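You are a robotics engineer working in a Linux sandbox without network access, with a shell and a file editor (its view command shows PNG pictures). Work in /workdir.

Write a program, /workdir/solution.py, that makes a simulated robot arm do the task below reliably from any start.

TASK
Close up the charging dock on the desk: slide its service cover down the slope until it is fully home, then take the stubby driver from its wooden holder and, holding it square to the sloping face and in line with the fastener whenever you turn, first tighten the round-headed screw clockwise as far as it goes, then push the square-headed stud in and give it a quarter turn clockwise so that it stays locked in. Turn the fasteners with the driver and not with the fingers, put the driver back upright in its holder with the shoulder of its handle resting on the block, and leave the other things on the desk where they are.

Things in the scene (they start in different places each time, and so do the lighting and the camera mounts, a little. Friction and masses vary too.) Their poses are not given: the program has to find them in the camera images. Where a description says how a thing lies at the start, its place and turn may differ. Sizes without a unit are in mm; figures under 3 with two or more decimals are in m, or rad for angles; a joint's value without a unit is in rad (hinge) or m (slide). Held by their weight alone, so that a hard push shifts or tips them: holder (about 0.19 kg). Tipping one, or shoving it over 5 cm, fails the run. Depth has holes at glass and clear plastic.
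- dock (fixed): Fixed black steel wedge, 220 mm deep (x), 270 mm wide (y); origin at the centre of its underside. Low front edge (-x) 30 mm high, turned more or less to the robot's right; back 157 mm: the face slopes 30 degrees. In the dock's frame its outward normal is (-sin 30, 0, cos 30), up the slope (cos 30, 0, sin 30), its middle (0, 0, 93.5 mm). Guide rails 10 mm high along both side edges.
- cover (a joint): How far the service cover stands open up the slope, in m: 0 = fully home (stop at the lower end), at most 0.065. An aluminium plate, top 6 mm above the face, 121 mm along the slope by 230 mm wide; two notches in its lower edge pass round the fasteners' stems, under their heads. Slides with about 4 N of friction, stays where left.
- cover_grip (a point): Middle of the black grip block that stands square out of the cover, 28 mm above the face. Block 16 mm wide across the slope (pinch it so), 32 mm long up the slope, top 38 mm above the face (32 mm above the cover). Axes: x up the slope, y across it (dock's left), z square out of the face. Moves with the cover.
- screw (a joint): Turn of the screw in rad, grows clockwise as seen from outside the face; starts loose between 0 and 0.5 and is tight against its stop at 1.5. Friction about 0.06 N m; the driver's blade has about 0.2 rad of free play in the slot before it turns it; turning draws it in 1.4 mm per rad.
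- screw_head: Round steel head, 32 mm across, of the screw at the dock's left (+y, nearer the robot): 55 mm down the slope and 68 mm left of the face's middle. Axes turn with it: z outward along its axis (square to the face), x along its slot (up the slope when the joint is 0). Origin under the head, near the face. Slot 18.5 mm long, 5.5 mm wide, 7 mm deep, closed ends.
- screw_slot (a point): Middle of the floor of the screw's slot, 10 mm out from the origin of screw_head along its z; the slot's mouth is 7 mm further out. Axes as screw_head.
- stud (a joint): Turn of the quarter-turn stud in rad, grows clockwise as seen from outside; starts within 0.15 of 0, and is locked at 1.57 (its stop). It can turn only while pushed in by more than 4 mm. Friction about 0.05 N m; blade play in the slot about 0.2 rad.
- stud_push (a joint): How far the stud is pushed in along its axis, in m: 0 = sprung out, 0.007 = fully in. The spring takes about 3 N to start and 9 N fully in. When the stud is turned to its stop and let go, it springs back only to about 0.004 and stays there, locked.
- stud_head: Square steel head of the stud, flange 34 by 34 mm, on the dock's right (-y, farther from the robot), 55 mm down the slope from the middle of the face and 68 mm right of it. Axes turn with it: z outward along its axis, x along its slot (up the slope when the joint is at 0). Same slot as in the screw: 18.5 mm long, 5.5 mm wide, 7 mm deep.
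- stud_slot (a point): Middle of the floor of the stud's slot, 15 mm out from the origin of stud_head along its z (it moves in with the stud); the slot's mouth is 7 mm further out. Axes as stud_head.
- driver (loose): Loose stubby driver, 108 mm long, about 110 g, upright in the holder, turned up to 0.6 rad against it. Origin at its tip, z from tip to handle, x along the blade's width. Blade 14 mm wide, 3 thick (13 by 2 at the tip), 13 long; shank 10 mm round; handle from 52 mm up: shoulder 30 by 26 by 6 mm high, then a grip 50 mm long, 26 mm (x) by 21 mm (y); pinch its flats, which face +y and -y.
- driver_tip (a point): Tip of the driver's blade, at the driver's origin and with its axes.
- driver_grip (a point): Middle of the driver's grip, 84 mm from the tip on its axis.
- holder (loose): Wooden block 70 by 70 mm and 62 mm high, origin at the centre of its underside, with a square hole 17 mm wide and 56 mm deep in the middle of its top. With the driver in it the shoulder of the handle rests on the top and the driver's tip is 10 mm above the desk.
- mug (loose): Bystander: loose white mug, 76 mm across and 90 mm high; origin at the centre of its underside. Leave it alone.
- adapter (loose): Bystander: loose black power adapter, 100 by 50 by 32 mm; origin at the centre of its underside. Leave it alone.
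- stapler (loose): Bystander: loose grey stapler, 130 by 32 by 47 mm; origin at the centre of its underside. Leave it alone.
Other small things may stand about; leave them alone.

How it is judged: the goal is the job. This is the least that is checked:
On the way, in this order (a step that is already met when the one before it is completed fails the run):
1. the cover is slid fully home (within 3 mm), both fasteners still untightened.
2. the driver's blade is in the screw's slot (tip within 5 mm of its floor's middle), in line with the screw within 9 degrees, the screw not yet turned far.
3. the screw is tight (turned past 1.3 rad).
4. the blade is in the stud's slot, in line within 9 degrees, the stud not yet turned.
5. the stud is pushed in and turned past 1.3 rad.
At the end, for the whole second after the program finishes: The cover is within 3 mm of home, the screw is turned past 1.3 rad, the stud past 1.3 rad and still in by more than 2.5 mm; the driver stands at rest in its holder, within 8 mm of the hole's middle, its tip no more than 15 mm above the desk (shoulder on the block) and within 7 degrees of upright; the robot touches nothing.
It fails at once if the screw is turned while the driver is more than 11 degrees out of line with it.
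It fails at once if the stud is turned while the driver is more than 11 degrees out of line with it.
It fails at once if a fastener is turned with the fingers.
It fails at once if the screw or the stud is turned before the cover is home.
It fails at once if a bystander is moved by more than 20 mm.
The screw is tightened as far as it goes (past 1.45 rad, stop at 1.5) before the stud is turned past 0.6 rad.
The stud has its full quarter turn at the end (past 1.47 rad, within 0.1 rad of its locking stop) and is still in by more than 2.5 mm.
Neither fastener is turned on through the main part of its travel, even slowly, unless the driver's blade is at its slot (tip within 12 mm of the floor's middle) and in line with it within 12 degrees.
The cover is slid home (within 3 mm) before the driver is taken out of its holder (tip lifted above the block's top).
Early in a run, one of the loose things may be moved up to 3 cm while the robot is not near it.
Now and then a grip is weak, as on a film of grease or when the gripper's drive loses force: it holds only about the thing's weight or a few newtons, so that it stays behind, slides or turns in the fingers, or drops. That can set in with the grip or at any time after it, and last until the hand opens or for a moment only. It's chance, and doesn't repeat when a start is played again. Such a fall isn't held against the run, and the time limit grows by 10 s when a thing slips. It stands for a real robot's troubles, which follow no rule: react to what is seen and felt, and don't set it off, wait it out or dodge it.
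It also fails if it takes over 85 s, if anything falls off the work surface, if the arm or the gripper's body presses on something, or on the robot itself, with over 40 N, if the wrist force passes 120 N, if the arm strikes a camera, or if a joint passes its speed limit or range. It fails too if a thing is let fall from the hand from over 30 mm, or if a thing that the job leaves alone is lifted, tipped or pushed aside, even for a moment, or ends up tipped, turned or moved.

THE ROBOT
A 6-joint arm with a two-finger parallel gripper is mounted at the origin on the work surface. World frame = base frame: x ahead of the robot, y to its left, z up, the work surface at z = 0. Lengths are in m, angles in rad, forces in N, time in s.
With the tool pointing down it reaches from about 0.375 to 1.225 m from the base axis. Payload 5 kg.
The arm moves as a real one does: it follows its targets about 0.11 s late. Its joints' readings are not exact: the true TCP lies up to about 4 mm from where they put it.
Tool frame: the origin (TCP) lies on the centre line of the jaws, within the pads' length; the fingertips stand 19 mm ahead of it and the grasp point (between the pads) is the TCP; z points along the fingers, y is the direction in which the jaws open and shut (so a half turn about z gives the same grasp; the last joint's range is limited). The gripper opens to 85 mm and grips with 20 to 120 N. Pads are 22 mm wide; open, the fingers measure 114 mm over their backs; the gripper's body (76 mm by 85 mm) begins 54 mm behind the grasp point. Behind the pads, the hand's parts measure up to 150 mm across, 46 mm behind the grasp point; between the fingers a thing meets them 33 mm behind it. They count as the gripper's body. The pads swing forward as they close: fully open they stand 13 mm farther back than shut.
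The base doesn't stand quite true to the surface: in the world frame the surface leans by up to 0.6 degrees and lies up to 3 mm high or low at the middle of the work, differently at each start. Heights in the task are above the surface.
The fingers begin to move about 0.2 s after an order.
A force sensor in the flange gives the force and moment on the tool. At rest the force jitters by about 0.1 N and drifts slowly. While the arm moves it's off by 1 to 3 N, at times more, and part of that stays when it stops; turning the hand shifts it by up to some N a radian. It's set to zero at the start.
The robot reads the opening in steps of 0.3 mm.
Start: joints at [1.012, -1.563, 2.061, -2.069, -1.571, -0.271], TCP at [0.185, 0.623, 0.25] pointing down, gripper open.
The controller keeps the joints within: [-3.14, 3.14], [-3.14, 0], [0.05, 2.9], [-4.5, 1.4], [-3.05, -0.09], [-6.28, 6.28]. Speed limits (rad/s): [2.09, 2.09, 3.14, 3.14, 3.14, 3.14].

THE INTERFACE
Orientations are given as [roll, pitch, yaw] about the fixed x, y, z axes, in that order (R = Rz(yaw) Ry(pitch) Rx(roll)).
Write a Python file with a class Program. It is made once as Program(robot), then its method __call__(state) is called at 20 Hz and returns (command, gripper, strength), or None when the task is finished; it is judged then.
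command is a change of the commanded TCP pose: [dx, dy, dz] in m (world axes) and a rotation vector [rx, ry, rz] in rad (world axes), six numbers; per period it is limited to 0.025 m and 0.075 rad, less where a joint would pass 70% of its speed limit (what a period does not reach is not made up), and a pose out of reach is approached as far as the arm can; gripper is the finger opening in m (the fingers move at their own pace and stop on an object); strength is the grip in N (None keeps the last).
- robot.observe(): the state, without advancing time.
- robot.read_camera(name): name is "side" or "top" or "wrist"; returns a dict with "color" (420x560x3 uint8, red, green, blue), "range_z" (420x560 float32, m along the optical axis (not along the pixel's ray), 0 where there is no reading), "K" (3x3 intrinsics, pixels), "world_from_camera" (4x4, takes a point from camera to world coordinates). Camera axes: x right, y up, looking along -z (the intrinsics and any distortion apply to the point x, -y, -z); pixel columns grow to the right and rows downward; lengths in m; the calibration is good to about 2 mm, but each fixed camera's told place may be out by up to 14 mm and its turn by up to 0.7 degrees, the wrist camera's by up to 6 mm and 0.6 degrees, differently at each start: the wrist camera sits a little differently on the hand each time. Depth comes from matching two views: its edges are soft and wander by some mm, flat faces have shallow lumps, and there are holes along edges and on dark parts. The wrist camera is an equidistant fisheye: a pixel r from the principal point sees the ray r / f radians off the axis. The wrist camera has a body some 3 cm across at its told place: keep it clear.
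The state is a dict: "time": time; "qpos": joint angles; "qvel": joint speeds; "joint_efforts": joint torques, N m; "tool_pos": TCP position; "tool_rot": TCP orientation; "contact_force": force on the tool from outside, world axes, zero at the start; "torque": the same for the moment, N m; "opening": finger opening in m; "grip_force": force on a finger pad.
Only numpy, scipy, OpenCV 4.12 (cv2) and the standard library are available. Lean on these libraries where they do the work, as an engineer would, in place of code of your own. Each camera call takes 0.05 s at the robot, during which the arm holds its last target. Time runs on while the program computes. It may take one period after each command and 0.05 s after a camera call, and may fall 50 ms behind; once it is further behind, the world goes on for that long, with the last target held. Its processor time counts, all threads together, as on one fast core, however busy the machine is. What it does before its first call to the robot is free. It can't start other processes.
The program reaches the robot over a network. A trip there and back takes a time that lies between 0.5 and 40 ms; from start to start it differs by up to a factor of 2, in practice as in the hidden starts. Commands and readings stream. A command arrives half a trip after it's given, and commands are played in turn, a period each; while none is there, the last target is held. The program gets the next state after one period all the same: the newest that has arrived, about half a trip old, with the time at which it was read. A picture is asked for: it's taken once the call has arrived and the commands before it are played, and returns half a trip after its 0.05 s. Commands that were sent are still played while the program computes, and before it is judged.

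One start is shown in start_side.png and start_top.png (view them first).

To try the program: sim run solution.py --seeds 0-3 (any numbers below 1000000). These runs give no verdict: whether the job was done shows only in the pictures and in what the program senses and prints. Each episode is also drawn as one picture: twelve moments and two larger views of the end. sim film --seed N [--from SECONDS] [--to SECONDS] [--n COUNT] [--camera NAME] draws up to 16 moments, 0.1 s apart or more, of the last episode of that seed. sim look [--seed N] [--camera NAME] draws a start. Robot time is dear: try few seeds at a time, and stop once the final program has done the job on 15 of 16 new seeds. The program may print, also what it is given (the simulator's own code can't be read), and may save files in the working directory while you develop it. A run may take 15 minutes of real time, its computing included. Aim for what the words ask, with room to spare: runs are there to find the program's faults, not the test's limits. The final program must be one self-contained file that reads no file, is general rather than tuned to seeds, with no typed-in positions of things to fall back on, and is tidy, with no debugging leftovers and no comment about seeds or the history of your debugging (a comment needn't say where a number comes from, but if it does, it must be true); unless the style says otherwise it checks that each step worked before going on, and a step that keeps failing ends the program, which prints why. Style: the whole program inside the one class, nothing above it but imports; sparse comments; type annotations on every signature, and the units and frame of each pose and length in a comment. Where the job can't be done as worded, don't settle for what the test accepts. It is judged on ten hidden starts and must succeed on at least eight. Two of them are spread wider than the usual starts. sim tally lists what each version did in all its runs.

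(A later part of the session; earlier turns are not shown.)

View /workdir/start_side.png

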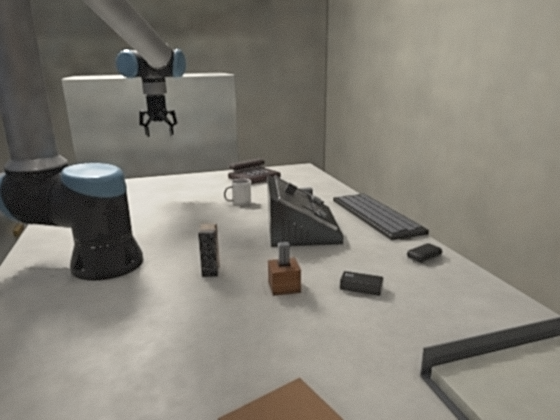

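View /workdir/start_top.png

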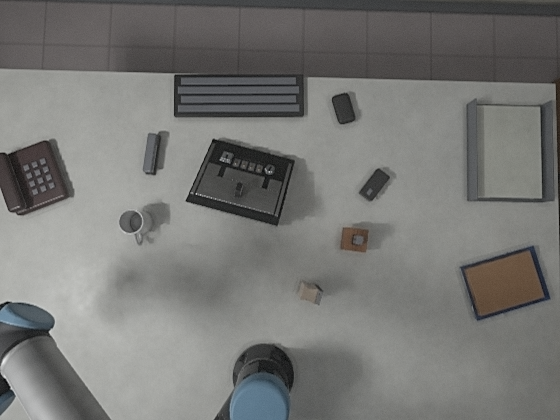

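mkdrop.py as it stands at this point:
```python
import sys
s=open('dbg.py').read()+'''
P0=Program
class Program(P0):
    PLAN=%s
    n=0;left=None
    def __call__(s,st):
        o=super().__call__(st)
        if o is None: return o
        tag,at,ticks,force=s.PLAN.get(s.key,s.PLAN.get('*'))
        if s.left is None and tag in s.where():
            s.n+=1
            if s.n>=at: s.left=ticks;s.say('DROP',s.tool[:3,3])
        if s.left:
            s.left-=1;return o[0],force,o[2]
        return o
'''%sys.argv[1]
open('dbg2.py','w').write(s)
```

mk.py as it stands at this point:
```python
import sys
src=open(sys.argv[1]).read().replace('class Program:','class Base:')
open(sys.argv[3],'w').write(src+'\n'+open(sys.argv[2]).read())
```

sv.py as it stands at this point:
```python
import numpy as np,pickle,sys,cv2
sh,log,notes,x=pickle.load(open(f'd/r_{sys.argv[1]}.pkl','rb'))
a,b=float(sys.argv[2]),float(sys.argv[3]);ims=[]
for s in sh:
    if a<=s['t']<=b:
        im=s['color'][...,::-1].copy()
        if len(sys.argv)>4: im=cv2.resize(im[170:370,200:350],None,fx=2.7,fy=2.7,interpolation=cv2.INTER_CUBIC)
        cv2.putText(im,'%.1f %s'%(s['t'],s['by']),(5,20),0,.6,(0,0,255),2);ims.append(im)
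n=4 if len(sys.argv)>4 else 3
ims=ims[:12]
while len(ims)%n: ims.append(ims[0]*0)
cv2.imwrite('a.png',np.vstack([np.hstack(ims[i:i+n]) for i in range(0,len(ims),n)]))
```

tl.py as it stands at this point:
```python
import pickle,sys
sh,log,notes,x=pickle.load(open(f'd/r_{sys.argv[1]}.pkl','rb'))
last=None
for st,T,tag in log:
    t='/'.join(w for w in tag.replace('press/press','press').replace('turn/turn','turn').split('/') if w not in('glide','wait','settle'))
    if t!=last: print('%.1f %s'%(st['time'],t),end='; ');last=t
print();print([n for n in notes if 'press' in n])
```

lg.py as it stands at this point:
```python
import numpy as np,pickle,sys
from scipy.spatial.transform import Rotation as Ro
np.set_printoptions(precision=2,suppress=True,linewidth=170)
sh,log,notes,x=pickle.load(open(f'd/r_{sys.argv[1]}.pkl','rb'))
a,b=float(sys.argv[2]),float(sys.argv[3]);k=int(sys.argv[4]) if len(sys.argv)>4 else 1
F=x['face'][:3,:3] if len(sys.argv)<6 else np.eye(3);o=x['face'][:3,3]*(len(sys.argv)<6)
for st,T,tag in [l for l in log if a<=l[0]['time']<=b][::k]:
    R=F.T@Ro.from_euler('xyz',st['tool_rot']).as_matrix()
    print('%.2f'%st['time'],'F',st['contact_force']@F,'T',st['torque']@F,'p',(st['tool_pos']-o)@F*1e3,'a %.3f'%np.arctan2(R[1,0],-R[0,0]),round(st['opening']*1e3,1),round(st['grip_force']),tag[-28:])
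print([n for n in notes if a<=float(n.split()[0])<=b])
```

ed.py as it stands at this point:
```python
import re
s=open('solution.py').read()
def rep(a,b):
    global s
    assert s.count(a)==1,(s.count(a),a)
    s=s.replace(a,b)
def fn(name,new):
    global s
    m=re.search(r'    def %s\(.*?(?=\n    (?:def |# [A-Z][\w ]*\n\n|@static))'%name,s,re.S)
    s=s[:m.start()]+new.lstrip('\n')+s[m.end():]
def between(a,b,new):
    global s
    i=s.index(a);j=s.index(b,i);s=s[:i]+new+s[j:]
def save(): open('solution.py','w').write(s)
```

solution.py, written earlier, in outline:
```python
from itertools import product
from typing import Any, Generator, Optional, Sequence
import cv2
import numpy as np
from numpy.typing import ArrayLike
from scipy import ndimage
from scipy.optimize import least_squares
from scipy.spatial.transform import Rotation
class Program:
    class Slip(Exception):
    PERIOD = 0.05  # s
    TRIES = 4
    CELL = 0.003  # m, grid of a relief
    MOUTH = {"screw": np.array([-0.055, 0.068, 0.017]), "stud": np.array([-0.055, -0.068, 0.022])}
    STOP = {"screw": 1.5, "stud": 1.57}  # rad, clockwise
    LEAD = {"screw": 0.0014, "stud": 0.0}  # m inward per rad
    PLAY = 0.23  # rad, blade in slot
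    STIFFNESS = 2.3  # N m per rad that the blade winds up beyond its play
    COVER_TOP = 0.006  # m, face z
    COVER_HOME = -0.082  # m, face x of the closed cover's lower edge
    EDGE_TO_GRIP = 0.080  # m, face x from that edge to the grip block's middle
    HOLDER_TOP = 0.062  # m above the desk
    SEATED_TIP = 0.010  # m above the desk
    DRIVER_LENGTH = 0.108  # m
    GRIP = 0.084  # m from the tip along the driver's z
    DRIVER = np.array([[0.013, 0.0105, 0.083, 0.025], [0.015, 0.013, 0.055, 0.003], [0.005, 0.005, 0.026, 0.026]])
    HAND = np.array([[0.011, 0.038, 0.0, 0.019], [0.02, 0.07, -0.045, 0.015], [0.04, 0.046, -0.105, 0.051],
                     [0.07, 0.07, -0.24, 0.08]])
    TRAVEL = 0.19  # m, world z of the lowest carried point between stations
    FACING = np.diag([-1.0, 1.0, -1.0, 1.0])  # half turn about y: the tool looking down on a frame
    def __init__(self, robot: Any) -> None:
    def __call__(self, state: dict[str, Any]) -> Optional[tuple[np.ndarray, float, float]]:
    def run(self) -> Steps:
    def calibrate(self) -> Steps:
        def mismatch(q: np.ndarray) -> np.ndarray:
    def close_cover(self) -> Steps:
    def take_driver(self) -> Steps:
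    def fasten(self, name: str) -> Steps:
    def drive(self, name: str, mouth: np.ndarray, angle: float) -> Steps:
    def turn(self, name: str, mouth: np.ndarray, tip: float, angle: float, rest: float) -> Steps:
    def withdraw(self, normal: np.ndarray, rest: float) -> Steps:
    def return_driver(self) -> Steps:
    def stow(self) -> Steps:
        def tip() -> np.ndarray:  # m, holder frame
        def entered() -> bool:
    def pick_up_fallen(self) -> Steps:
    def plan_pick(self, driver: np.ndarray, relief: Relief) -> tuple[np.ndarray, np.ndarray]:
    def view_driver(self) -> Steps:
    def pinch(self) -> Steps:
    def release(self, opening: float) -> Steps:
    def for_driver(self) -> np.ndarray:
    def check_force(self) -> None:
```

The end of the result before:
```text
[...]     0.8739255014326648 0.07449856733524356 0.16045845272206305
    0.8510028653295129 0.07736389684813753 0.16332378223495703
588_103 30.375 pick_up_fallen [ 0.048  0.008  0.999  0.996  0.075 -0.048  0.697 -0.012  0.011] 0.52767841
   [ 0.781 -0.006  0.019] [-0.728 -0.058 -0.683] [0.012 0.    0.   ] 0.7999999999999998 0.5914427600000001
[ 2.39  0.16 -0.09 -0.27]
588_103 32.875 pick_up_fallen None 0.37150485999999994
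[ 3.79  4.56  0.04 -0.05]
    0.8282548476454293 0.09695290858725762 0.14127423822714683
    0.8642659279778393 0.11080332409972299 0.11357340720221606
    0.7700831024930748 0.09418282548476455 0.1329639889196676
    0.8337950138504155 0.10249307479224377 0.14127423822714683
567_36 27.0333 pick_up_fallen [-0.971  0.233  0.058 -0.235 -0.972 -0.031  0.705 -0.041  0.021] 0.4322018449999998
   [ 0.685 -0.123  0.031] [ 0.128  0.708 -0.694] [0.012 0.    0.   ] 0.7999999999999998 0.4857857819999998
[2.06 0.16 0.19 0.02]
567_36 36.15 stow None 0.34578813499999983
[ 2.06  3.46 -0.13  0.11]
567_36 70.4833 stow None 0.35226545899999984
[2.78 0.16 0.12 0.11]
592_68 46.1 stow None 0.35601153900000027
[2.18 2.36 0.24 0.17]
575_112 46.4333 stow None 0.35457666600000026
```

```bash
cd /workdir; rm d/r_*; cat > drop.sh <<'E'
# usage: seed plan
python3 mkdrop.py "{'*':$2}"; python3 mk.py solution.py dbg2.py r$1.py
(sim run r$1.py --seeds $1-$1 | grep -v -e drawn -e '^1 run' > o$1.txt) &
E
. ./drop.sh 10 "('fasten/travel',26,8,.035)"; . ./drop.sh 11 "('fasten/go',8,8,.035)"; . ./drop.sh 12 "('stow/travel',30,8,.035)"; . ./drop.sh 13 "('fasten/travel',36,1,.0225)"; wait; cat o1[0-3].txt
```

```text
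seed 10: ran (77.53 s, 2.35 s of it while the program computed)
  peaks (forces smoothed over 0.04 s; joint_speed as a share of its limit): {'wrist_N': 20.58, 'joint_speed': 0.44}
  printed:
    Slip at 18.5 s: the grip has given way
    Done at 76.0 s
    key 600_25 | 5.4 edge -39.0 | 10.0 edge -81.8 | 13.3 seated [-0.6 -3.   9.5] | 18.0 DROP [ 0.4761 -0.235   0.2741] | 19.8 fallen None | 21.4 fallen (array([ 0.725, -0.282,  0.011]), array([-0.3 ,  0.95, -0.02]), array([-0.03,  0.01,  1.  ])) | 23.0 fallen (array([ 0.727, -0.285,  0.013]), array([-0.3 ,  0.95, -0.05]), array([ 0.96,  0.3 , -0.01])) | 39.0 seated [0.3 1.6 8.9] | 39.4 seated [ 0.   0.1 10.1] | 49.3 screw 0.140 h16.7 | 54.8 T1.14 | 58.4 screw 1.491 h15.2 | 59.4 stud 0.032 h21.5 | 65.5 T0.13 | 67.4 stud 1.595 h18.0 | 76.0 seated [-0.4  1.1  8.9]
seed 11: ran (51.66 s, 1.05 s of it while the program computed)
  peaks (forces smoothed over 0.04 s; joint_speed as a share of its limit): {'wrist_N': 22.27, 'joint_speed': 0.53}
  printed:
    Slip at 20.1 s: the grip has given way
    Stopped at 50.4 s: the driver won't go back into its holder
    key 518_62 | 5.0 edge -31.7 | 9.6 edge -82.3 | 13.4 seated [12.9 -6.2  5.3] | 13.8 seated [13.5 -6.4  5.2] | 19.8 DROP [ 0.5711 -0.0253  0.2479] | 21.4 fallen (array([ 0.601, -0.051,  0.01 ]), array([ 0.98, -0.17, -0.07]), array([-0.17, -0.98,  0.04]))
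seed 12: ran (65.83 s, 2.52 s of it while the program computed)
  peaks (forces smoothed over 0.04 s; joint_speed as a share of its limit): {'wrist_N': 23.18, 'joint_speed': 0.5}
  printed:
    Done at 64.4 s
    key 546_129 | 5.1 edge -23.1 | 9.9 edge -82.4 | 13.3 seated [  1.9 -14.8  15.6] | 13.8 seated [  1.9 -15.7  15.8] | 19.8 screw 0.328 h16.8 | 25.2 T1.22 | 28.7 screw 1.487 h15.4 | 29.8 stud 0.113 h21.8 | 35.7 T0.24 | 37.5 stud 1.576 h18.1 | 39.3 DROP [0.6146 0.0029 0.274 ] | 41.3 fallen (array([ 0.288, -0.214,  0.019]), array([ 0.95,  0.31, -0.06]), array([ 0.31, -0.95, -0.02])) | 43.0 fallen (array([ 0.29 , -0.215,  0.018]), array([ 0.94,  0.35, -0.02]), array([0.01, 0.05, 1.  ])) | 50.4 fallen (array([ 0.289, -0.213,  0.018]), array([ 0.94,  0.35, -0.02]), array([0.02, 0.01, 1.  ])) | 64.4 seated [ 2.1 -0.1 10.2]
seed 13: ran (23.27 s, 0.64 s of it while the program computed)
  peaks (forces smoothed over 0.04 s; joint_speed as a share of its limit): {'wrist_N': 58.88, 'joint_speed': 0.4}
  printed:
    Stopped at 21.9 s: the cover won't slide home
    key 607_118 | 5.1 edge -22.1 | 10.1 edge 1.9 | 11.2 edge -77.2 | 13.7 edge 2.3 | 14.8 edge -69.8 | 17.3 edge 2.5 | 18.4 edge -80.9 | 20.8 edge 2.2 | 21.9 edge -81.2
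```

```bash
cd /workdir; python3 sv.py 607_118 4 30; cp a.png b.png; python3 tl.py 607_118; python3 lg.py 607_118 6.8 10.8 2; python3 tl.py 518_62; python3 sv.py 518_62 20 50; python3 - <<'E'
import pickle
for k in('518_62','546_129'):
  print([n for n in pickle.load(open(f'd/r_{k}.pkl','rb'))[2] if float(n.split()[0])>(20 if k[1]=='1' else 40)])
E
```

View /workdir/b.png

View /workdir/a.png

```text
0.0 calibrate/go; 5.1 close_cover/go; 6.3 close_cover/press; 7.2 close_cover/pinch; 7.7 close_cover/press; 10.1 close_cover/release; 10.5 close_cover; 11.2 close_cover/go; 11.5 close_cover/press; 12.3 close_cover/pinch; 12.9 close_cover/press; 13.7 close_cover/release; 14.1 close_cover; 14.8 close_cover/go; 15.2 close_cover/press; 16.0 close_cover/pinch; 16.6 close_cover/press; 17.3 close_cover/release; 17.7 close_cover; 18.4 close_cover/go; 18.8 close_cover/press; 19.6 close_cover/pinch; 20.2 close_cover/press; 20.8 close_cover/release; 21.3 close_cover; 21.9 ; 
['7.2 #press False 35.0 35.0', '9.1 #press False 56.9 56.9', '10.1 #press True 7.0 3.1', '12.3 #press False 35.0 35.0', '13.2 #press True 1.8 0.5', '13.7 #press True 7.0 -0.1', '16.0 #press False 35.0 35.0', '16.9 #press True 9.2 0.5', '17.3 #press True 7.0 -0.2', '19.6 #press False 35.0 35.0', '20.4 #press False -1.9 0.0', '20.8 #press True 7.0 0.2']
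6.80 F [-7.04 -4.98  3.8 ] T [-0.02  0.96 -0.14] p [57.93 -0.01 46.92] a 0.000 40.0 0 close_cover/press/press
6.90 F [-5.91 -4.73  3.16] T [-0.01  0.95 -0.14] p [57.93 -0.   41.09] a 0.000 40.0 0 close_cover/press/press
7.00 F [-7.12 -4.65  3.2 ] T [-0.01  0.94 -0.13] p [58.03  0.01 36.31] a 0.000 40.0 0 close_cover/press/press
7.10 F [-7.09 -5.09  3.33] T [-0.01  0.94 -0.15] p [58.01  0.01 35.13] a 0.000 40.0 0 close_cover/press/press
7.20 F [-6.89 -4.87  3.87] T [-0.01  0.95 -0.15] p [57.96 -0.   35.01] a 0.000 40.0 0 close_cover/pinch/wait
7.30 F [-6.65 -5.24  4.07] T [-0.01  0.94 -0.15] p [57.95 -0.01 35.  ] a 0.000 40.0 0 close_cover/pinch/wait
7.40 F [-6.57 -5.19  3.99] T [-0.02  0.94 -0.15] p [57.94 -0.01 35.  ] a 0.000 34.0 0 close_cover/pinch/wait
7.50 F [-6.84 -5.06  4.04] T [-0.02  0.94 -0.14] p [57.94 -0.   35.  ] a 0.000 19.3 0 close_cover/pinch
7.60 F [-5.49 11.62  8.25] T [ 4.49  0.64 -0.18] p [57.79  0.75 35.24] a 0.000 15.0 43 close_cover/pinch/wait
7.70 F [-5.86 11.14  8.  ] T [ 4.37  0.62 -0.18] p [57.8   0.76 35.22] a 0.001 15.0 43 close_cover/press/press
7.80 F [-2.3  12.23  8.84] T [ 4.76 -0.07 -0.19] p [56.82  0.84 35.25] a 0.001 15.0 44 close_cover/press/press
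7.90 F [-2.6  12.22  8.83] T [ 4.76 -0.06 -0.18] p [52.94  0.83 35.27] a 0.001 15.0 44 close_cover/press/press
8.00 F [-2.64 12.29  9.24] T [ 4.61 -0.06 -0.18] p [48.15  0.8  35.3 ] a 0.001 15.0 44 close_cover/press/press
8.10 F [-1.76 12.17  9.22] T [ 4.47 -0.06 -0.18] p [43.21  0.79 35.3 ] a 0.001 15.0 44 close_cover/press/press
8.20 F [-2.42 11.59  9.05] T [ 4.33 -0.06 -0.18] p [38.26  0.76 35.34] a 0.001 15.0 44 close_cover/press/press
8.30 F [-2.2   9.42  8.95] T [ 4.2  -0.06 -0.2 ] p [33.3   0.74 35.36] a 0.000 15.0 44 close_cover/press/press
8.40 F [-2.12  9.59  9.29] T [ 4.07 -0.07 -0.18] p [28.34  0.72 35.38] a 0.000 15.0 44 close_cover/press/press
8.50 F [-2.04  9.3   9.18] T [ 3.94 -0.07 -0.18] p [23.38  0.7  35.4 ] a 0.000 15.0 44 close_cover/press/press
8.60 F [-2.41  8.76  9.97] T [ 3.81 -0.06 -0.18] p [18.42  0.68 35.42] a 0.000 15.0 44 close_cover/press/press
8.70 F [-2.51  9.18 10.55] T [ 3.69 -0.08 -0.18] p [13.45  0.67 35.45] a 0.000 15.0 44 close_cover/press/press
8.80 F [-1.77  8.17  9.53] T [ 3.56 -0.08 -0.18] p [ 8.51  0.64 35.48] a 0.000 15.0 44 close_cover/press/press
8.90 F [-2.61  7.81 10.81] T [ 3.34  0.07 -0.17] p [ 3.64  0.62 35.5 ] a 0.000 15.0 44 close_cover/press/press
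9.00 F [-3.16  7.09 10.9 ] T [ 3.3   0.14 -0.18] p [ 1.3   0.62 35.5 ] a 0.000 15.0 44 close_cover/press/press
9.10 F [-3.66  7.54 10.39] T [ 3.34  0.14 -0.18] p [ 0.88  0.61 35.5 ] a 0.000 15.0 44 close_cover/press/press
9.20 F [-3.08  7.41  9.98] T [ 3.33  0.12 -0.19] p [ 0.73  0.6  35.5 ] a 0.000 15.0 44 close_cover/press/press
9.30 F [-3.52  7.44  9.92] T [ 3.32  0.12 -0.19] p [ 0.33  0.6  35.51] a 0.000 15.0 44 close_cover/press/press
9.40 F [-2.82  7.17  9.97] T [ 3.32  0.13 -0.19] p [-0.16  0.6  35.52] a 0.000 15.0 44 close_cover/press/press
9.50 F [-3.67  7.64 10.07] T [ 3.32  0.11 -0.19] p [-0.66  0.6  35.52] a 0.000 15.0 44 close_cover/press/press
9.60 F [-3.3   7.35 10.71] T [ 3.31  0.12 -0.19] p [-1.16  0.59 35.53] a 0.000 15.0 44 close_cover/press/press
9.70 F [-3.39  7.5  10.74] T [ 3.3   0.1  -0.19] p [-1.67  0.6  35.52] a 0.000 15.0 44 close_cover/press/press
9.80 F [ 5.14  8.23 14.64] T [ 3.49 -2.12 -0.2 ] p [-2.02  0.59 35.5 ] a 0.000 15.0 44 close_cover/press/press
9.90 F [12.22  8.45 17.66] T [ 3.7  -4.24 -0.19] p [-2.12  0.59 35.48] a 0.000 15.0 45 close_cover/press/press/wait
10.00 F [ 4.39  7.75 13.66] T [ 3.44 -2.   -0.19] p [-2.03  0.55 35.51] a 0.000 15.0 44 close_cover/press/press/wait
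10.15 F [ 3.46  7.   13.34] T [ 3.25 -1.7  -0.19] p [-2.    0.54 35.51] a 0.000 15.0 44 close_cover/release
10.25 F [ 3.58  6.82 13.34] T [ 3.22 -1.71 -0.19] p [-2.01  0.54 35.51] a 0.000 15.0 44 close_cover/release
10.35 F [-5.58 -4.93  3.4 ] T [-0.01  0.93 -0.14] p [-2.01  0.26 35.18] a 0.000 20.9 0 close_cover/release
10.45 F [-6.2  -5.    3.59] T [-0.02  0.95 -0.14] p [-2.08  0.02 35.03] a 0.000 35.6 0 close_cover/release
10.55 F [-5.74 -4.85  3.33] T [-0.01  0.95 -0.14] p [-2.09  0.01 35.05] a 0.000 40.0 0 close_cover/glide
10.65 F [-5.89 -4.71  1.84] T [-0.01  0.96 -0.14] p [-1.98  0.05 36.72] a 0.000 40.0 0 close_cover/glide
10.75 F [-6.75 -5.04  1.23] T [-0.01  0.98 -0.14] p [-1.89  0.04 46.53] a 0.000 40.0 0 close_cover/glide
['7.2 #press False 35.0 35.0', '9.1 #press False 56.9 56.9', '10.1 #press True 7.0 3.1', '10.1 edge 1.9']
0.0 calibrate/go; 5.0 close_cover/go; 6.1 close_cover/press; 7.0 close_cover/pinch; 7.5 close_cover/press; 9.6 close_cover/release; 10.0 close_cover; 10.4 take_driver/view_driver/travel; 12.8 take_driver/view_driver/go; 13.8 take_driver/go; 14.7 take_driver/press; 15.6 take_driver/pinch; 16.2 take_driver; 17.1 fasten/travel; 19.5 fasten/go; 20.1 return_driver/stow; 20.2 return_driver/pick_up_fallen/travel; 21.2 return_driver/pick_up_fallen; 21.4 return_driver/pick_up_fallen/travel; 24.5 return_driver/pick_up_fallen/go; 25.5 return_driver/pick_up_fallen/press; 26.8 return_driver/pick_up_fallen/pinch; 27.3 return_driver/pick_up_fallen; 28.1 return_driver/stow; 28.3 return_driver/stow/travel; 30.9 return_driver/stow; 31.1 return_driver/stow/travel; 32.5 return_driver/stow/go; 34.0 return_driver/stow/press; 34.6 return_driver/stow; 35.4 return_driver/stow/travel; 37.0 return_driver/stow; 37.2 return_driver/stow/go; 39.1 return_driver/stow/press; 39.6 return_driver/stow; 40.5 return_driver/stow/travel; 42.0 return_driver/stow; 42.3 return_driver/stow/go; 44.2 return_driver/stow/press; 44.7 return_driver/stow; 45.5 return_driver/stow/travel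; 47.1 return_driver/stow; 47.3 return_driver/stow/go; 49.3 return_driver/stow/press; 49.8 return_driver/stow; 50.4 ; 
['7.0 #press False 35.0 35.0', '8.7 #press False 47.3 47.3', '9.6 #press True 7.0 2.7', '15.6 #press False 50.0 50.0', '26.8 #press False 50.0 50.0', '34.6 #press True 24.0 13.8', '39.6 #press True 24.0 7.7', '44.7 #press True 24.0 7.7', '49.8 #press True 24.0 7.7']
['20.2 #held None', '21.4 fallen (array([ 0.601, -0.051,  0.01 ]), array([ 0.98, -0.17, -0.07]), array([-0.17, -0.98,  0.04]))', '26.8 #press False 50.0 50.0', '28.3 #held (array([-8.2617,  0.    ,  5.885 ]), np.float64(44.4))', '31.1 #held (array([-8.2355,  0.    ,  5.8773]), np.float64(44.6))', '33.4 #held (array([-7.9447,  0.    ,  5.8409]), np.float64(44.3))', '34.6 #press True 24.0 13.8', '34.6 #held (array([-11.5235,   0.    ,   4.5621]), np.float64(45.2))', '35.4 #held (array([-12.0357,   0.    ,   4.0054]), np.float64(44.9))', '37.2 #held (array([-11.4269,   0.    ,   4.7278]), np.float64(45.1))', '38.6 #held (array([-11.4418,   0.    ,   4.577 ]), np.float64(45.0))', '39.6 #press True 24.0 7.7', '39.6 #held (array([-11.3813,   0.    ,   5.0613]), np.float64(44.7))', '40.5 #held (array([-11.8047,   0.    ,   4.5125]), np.float64(44.5))', '42.3 #held (array([-11.6724,   0.    ,   4.8249]), np.float64(44.4))', '43.6 #held (array([-11.5508,   0.    ,   4.6821]), np.float64(44.6))', '44.7 #press True 24.0 7.7', '44.7 #held (array([-12.0466,   0.    ,   4.5885]), np.float64(43.9))', '45.5 #held (array([-11.6357,   0.    ,   4.8894]), np.float64(43.9))', '47.3 #held (array([-12.42  ,   0.    ,   4.2403]), np.float64(43.9))', '48.7 #held (array([-11.5836,   0.    ,   4.9365]), np.float64(44.1))', '49.8 #press True 24.0 7.7', '49.8 #held (array([-11.7486,   0.    ,   4.9491]), np.float64(43.8))']
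['41.3 fallen (array([ 0.288, -0.214,  0.019]), array([ 0.95,  0.31, -0.06]), array([ 0.31, -0.95, -0.02]))', '43.0 fallen (array([ 0.29 , -0.215,  0.018]), array([ 0.94,  0.35, -0.02]), array([0.01, 0.05, 1.  ]))', '47.0 #press False 50.0 50.0', '50.4 fallen (array([ 0.289, -0.213,  0.018]), array([ 0.94,  0.35, -0.02]), array([0.02, 0.01, 1.  ]))', '54.2 #press False 50.0 50.0', '55.8 #held (array([-8.0838,  0.    ,  9.9349]), np.float64(46.7))', '57.9 #held (array([-8.0417,  0.    , 10.0047]), np.float64(46.5))', '59.3 #held (array([-7.9387,  0.    , 10.0833]), np.float64(46.7))', '60.7 #press False 24.0 24.0', '60.7 #held (array([-7.9555,  0.    ,  9.9976]), np.float64(46.8))', '61.5 #press False 33.0 33.0', '62.2 #press True 6.0 3.9', '62.2 #held (array([-8.1032,  0.    ,  9.8186]), np.float64(47.0))', '64.4 seated [ 2.1 -0.1 10.2]']
```

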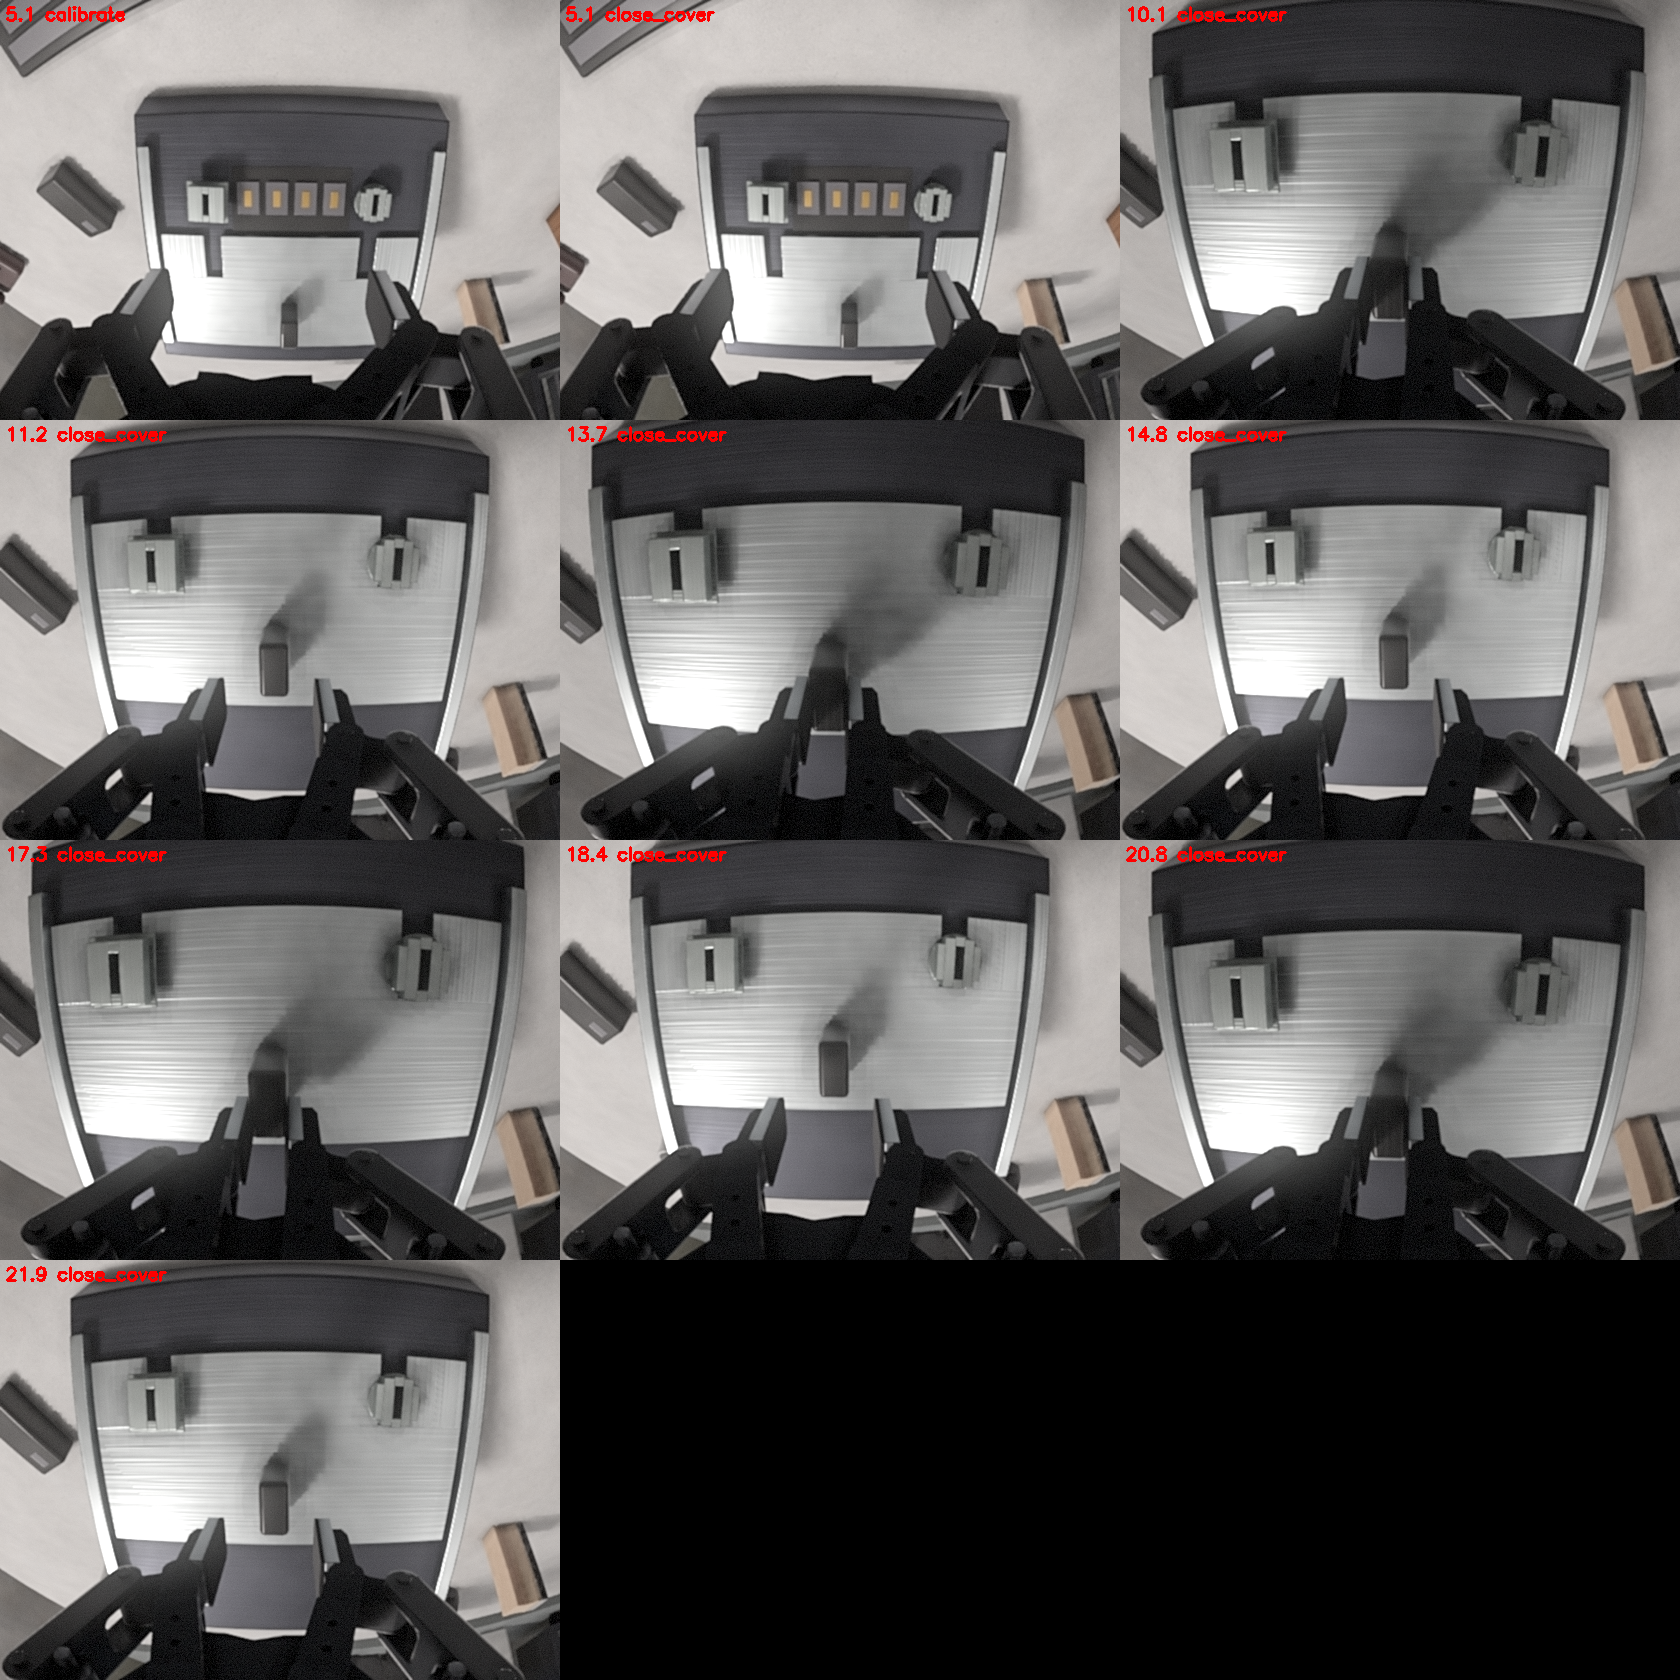

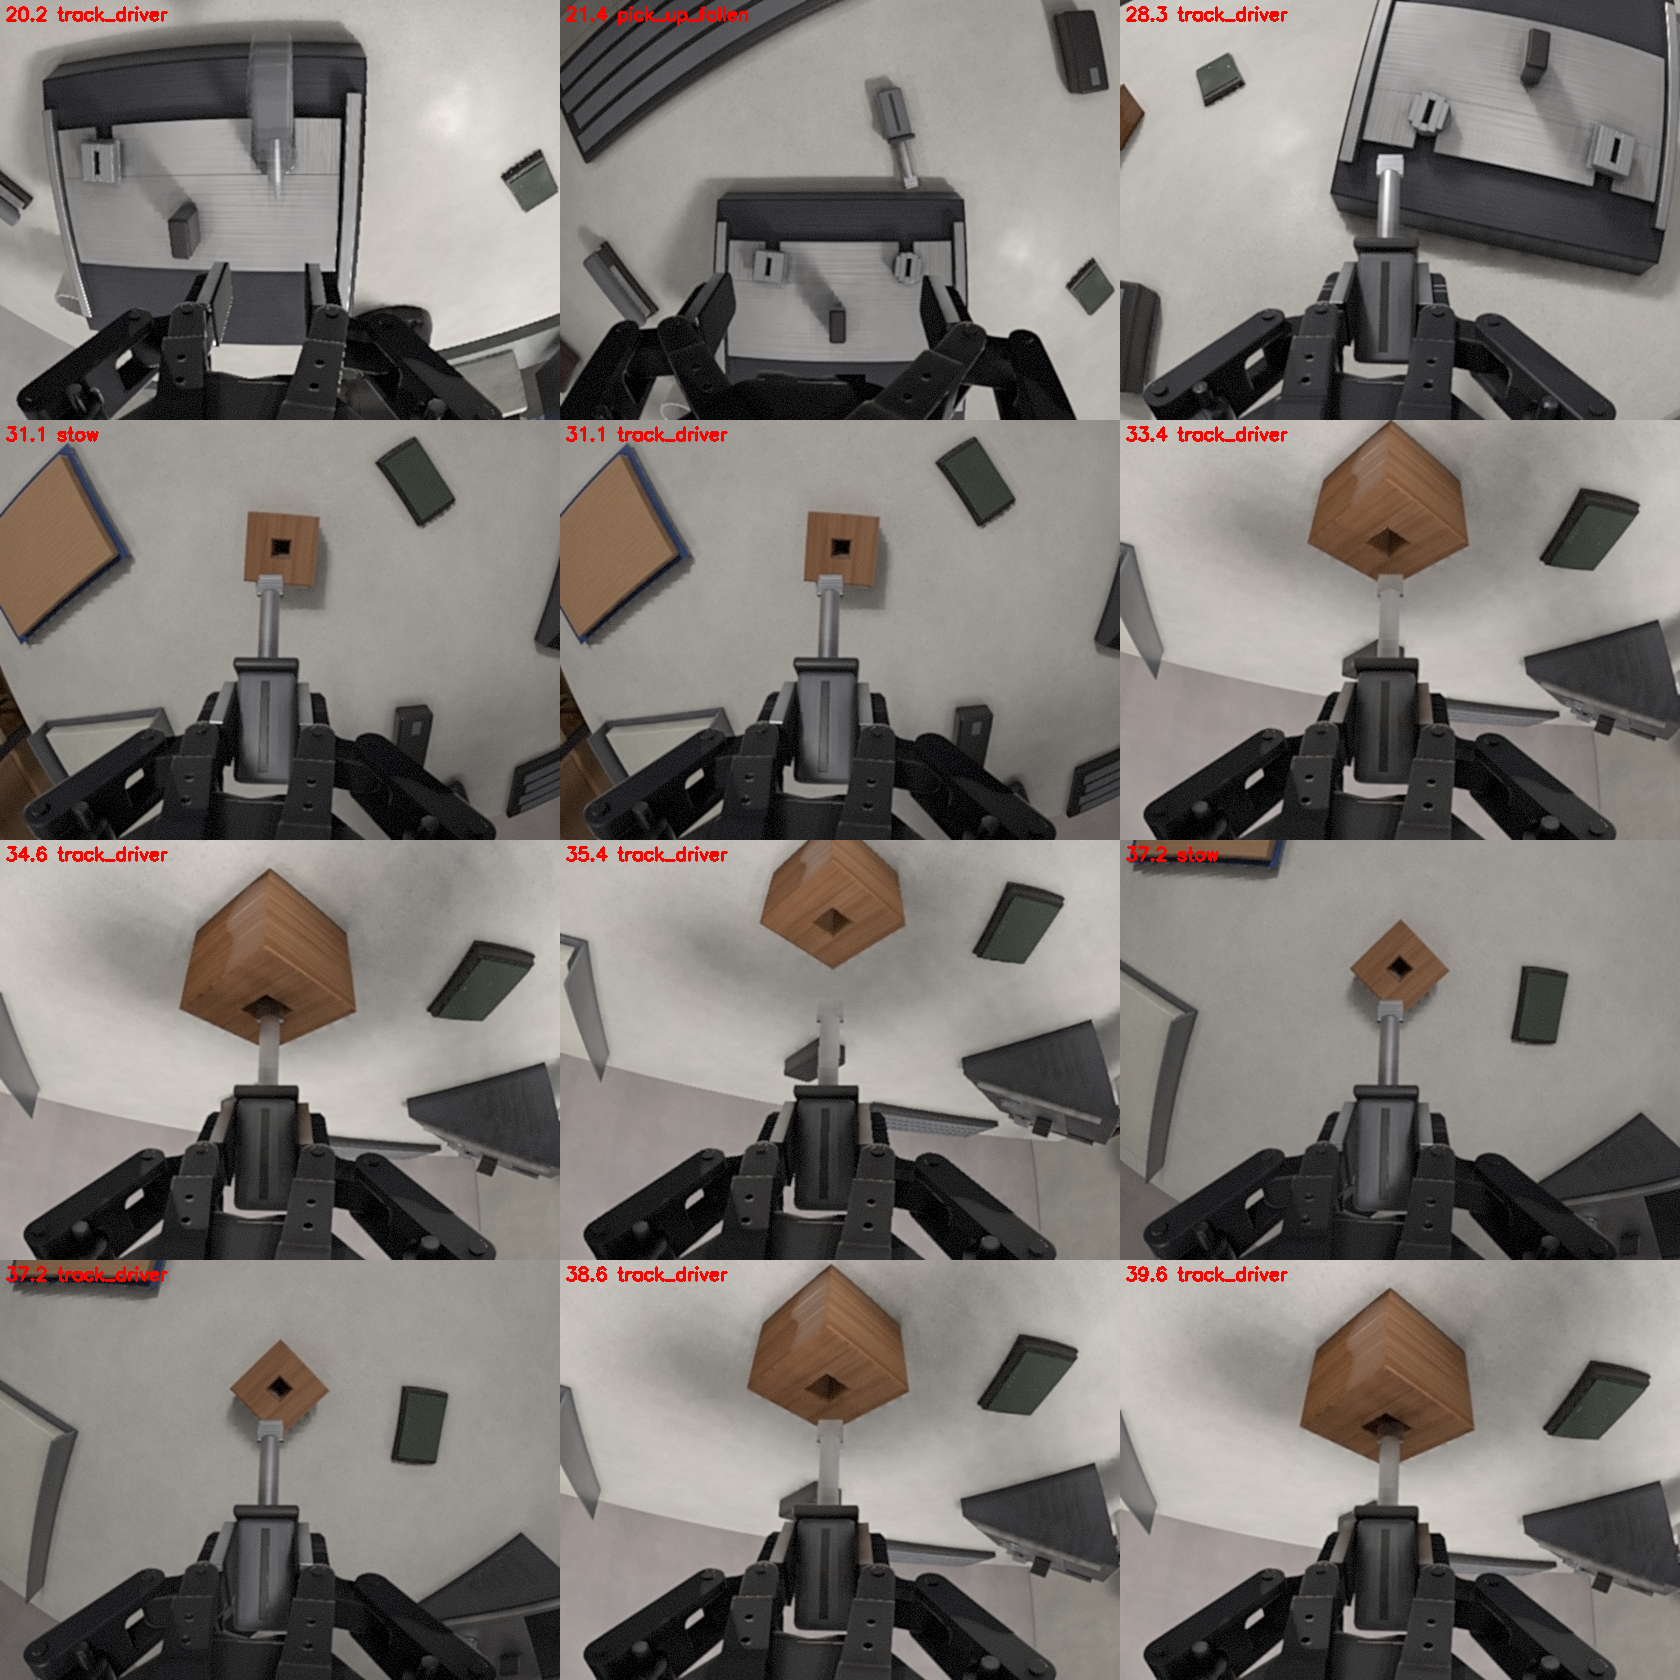

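```bash
cd /workdir; python3 - <<'E'
from ed import *
fn('find_cover_edge','''
    def find_cover_edge(self, shot: Shot) -> float:
        """Face x (m) of the cover's lower edge: the step up in height, refined by the step in brightness."""
        p = self.cloud(shot, self.face)
        p = p[(np.abs(np.abs(p[:, 1]) - 0.099) < 0.01) & (np.abs(p[:, 0] + 0.055) < 0.06) & (np.abs(p[:, 2] - 0.003) < 0.008)]
        if len(p) < 200:
            raise RuntimeError("the cover's edge can't be seen")
        p = p[np.argsort(p[:, 0])]
        halfway = np.percentile(p[:, 2], 95) - 0.6 * self.COVER_TOP
        rough = p[np.argmin(np.cumsum(np.sign(p[:, 2] - halfway))), 0]
        cell = 0.0003  # m
        strip = self.rectify(shot, self.face @ self.pose((rough, 0, self.COVER_TOP)), (0.008, 0.045), cell)
        rise = np.gradient(cv2.GaussianBlur(strip.mean(2), (0, 0), 2).mean(0))
        return float(rough + (rise.argmax() - len(rise) // 2) * cell)
''')
save()
E
cat > t6.py <<'E'
import pickle,numpy as np,time,sys,glob
from solution import Program
np.set_printoptions(precision=2,suppress=True,linewidth=150)
class Rb:
    def read_camera(s,n): return dict(s.c,range_z=(s.c['range_z']/2e4).astype('f4'))
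for f in glob.glob('d/r_*.pkl'):
  sh,log,notes,x=pickle.load(open(f,'rb'))
  r=Rb();P=Program(r);P.mount_fix=x['fix'];P.face=x['face'];P.mount=x['mount'];print(f,x['fix'][:3,3]*1e3,P.turn_of(x['fix'])*57.3)
  for c in sh:
    if c['name']=='top':continue
    r.c=c;P.holder=c['holder'];s=P.snap()
    if c['by']=='close_cover':
        p=P.cloud(s,P.face);k=(abs(p[:,0]+.005)<.008)&(abs(p[:,1])<.1)&(abs(p[:,2]-.006)<.004);print(' edge',c['t'],round(P.find_cover_edge(s)*1e3,1),P.fit_plane(p[k],[.002]*2)[0]*1e3)
    if c['by']=='track_driver' and np.linalg.norm(s['pose'][:2,3]-P.holder[:2,3])<.2 and s['pose'][2,3]>.16 and s['pose'][2,3]<.35:
        h=P.holder.copy()
        try: P.find_hole(s);print(' hole',c['t'],s['pose'][2,2].round(2),(P.holder-h)[:3,3]*1e3)
        except RuntimeError as e: print(c['t'],e)
E
python3 t6.py; python3 lg.py 546_129 46.6 48.6 3 w
```

```text
d/r_518_62.pkl [-0.64  4.55  1.48] [0.1  0.36 0.1 ]
 edge 5.0167 -31.8 [-4.02  0.7   5.95]
 edge 9.5833 -82.2 [-1.95  1.19  6.26]
 hole 33.4333 0.46 [ 2.28 -1.18  2.1 ]
 hole 34.6333 0.46 [ 0.31 -1.69  2.16]
 hole 35.3917 0.46 [1.12 0.03 1.96]
 hole 38.5917 0.45 [ 3.23 -1.11  2.49]
 hole 39.65 0.45 [ 1.57 -1.28  2.57]
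 hole 40.45 0.45 [2.48 0.17 2.32]
 hole 43.6 0.46 [ 3.2  -1.04  2.43]
 hole 44.6583 0.46 [ 1.52 -1.63  2.54]
 hole 45.4583 0.46 [2.57 0.09 2.19]
 hole 48.7083 0.47 [ 3.08 -0.85  2.44]
 hole 49.7583 0.46 [ 1.4  -1.32  2.53]
d/r_600_25.pkl [3.46 2.87 0.93] [ 0.04 -0.22 -0.04]
 edge 5.4333 -39.1 [-9.9   0.27  5.96]
 edge 10.0 -81.8 [-5.11  0.05  4.85]
 hole 33.4083 0.23 [ 0.67 -1.99  2.04]
 hole 71.2333 0.95 [-0.03 -0.69 -0.28]
 hole 72.6333 0.95 [-0.85 -1.48 -0.54]
74.1917 the holder's hole can't be seen
d/r_546_129.pkl [ 0.33 -2.   -0.65] [ 0.08 -0.2  -0.06]
 edge 5.1 -23.2 [-3.17 -0.93  6.08]
 edge 9.9167 -82.4 [3.02 0.   5.67]
55.75 the holder's hole can't be seen
 hole 59.2583 0.43 [-1.76 -2.42 -0.32]
 hole 60.6583 0.42 [-3.05 -1.63 -0.26]
d/r_607_118.pkl [-2.24 -0.24 -0.08] [-0.24  0.25  0.06]
 edge 5.125 -22.1 [-3.98 -1.63  5.91]
 edge 10.05 -81.4 [ 5.05 -0.43  4.47]
 edge 11.15 -81.0 [4.18 0.4  4.93]
 edge 13.65 -81.4 [-1.01 -0.03  4.41]
 edge 14.7583 -81.1 [0.48 0.6  4.85]
 edge 17.2583 -81.3 [-3.46  0.03  4.36]
 edge 18.3583 -80.8 [10.37  0.37  4.86]
 edge 20.8083 -81.3 [ 5.59 -0.3   4.51]
 edge 21.9167 -80.9 [-2.43  0.52  4.85]
46.61 F [ 2.09 -0.98  0.64] T [ 0.64 -1.28  0.02] p [ 368.52 -184.41   42.82] a -0.314 44.9 0 r/pick_up_fallen/press/press
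46.76 F [ 2.4  -0.77 -0.49] T [ 0.64 -1.26  0.03] p [ 368.64 -184.72   35.33] a -0.314 44.9 0 r/pick_up_fallen/press/press
46.91 F [ 2.45 -1.03 -0.06] T [ 0.63 -1.28  0.04] p [ 368.58 -184.86   30.58] a -0.314 44.9 0 r/pick_up_fallen/press/press
47.06 F [ 2.52 -1.16  0.03] T [ 0.63 -1.26  0.03] p [ 368.68 -184.91   30.13] a -0.314 44.9 0 er/pick_up_fallen/pinch/wait
47.21 F [ 2.14 -0.72  0.22] T [ 0.63 -1.25  0.03] p [ 368.7  -184.92   30.12] a -0.314 44.9 0 er/pick_up_fallen/pinch/wait
47.36 F [ 3.17  2.12 16.31] T [ 0.04  1.61 -0.5 ] p [ 368.71 -184.95   30.14] a -0.314 24.8 46 _driver/pick_up_fallen/pinch
47.51 F [2.97 0.63 3.02] T [ 0.68 -0.75 -0.18] p [ 368.9  -185.13   30.38] a -0.314 23.1 99 er/pick_up_fallen/pinch/wait
47.66 F [ 2.65 -1.17 -0.17] T [ 0.7  -1.34  0.01] p [ 368.71 -184.93   30.3 ] a -0.314 25.8 5 _driver/pick_up_fallen/glide
47.81 F [ 2.46 -1.65 -1.96] T [ 0.68 -1.39  0.07] p [ 368.44 -184.6    35.47] a -0.315 25.8 3 _driver/pick_up_fallen/glide
47.96 F [ 1.83 -0.73 -1.83] T [ 0.68 -1.28  0.04] p [ 368.2  -183.83   55.44] a -0.315 12.2 0 _driver/pick_up_fallen/glide
48.11 F [2.88 0.3  0.51] T [ 0.66 -1.21  0.03] p [ 368.01 -182.8    84.06] a -0.314 0.0 0 _driver/pick_up_fallen/glide
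48.26 F [ 2.17 -0.94  2.14] T [ 0.59 -1.12  0.04] p [ 367.8  -181.87  108.8 ] a -0.314 0.0 0 _driver/pick_up_fallen/glide
48.41 F [ 2.47 -1.43  0.47] T [ 0.63 -1.18  0.03] p [ 367.59 -181.44  118.81] a -0.313 0.0 0 return_driver/stow/wait
48.56 F [ 2.72 -1.39 -0.65] T [ 0.67 -1.22  0.03] p [ 367.38 -181.28  120.  ] a -0.314 0.0 0 /pick_up_fallen/travel/glide
['47.0 #press False 50.0 50.0']
```

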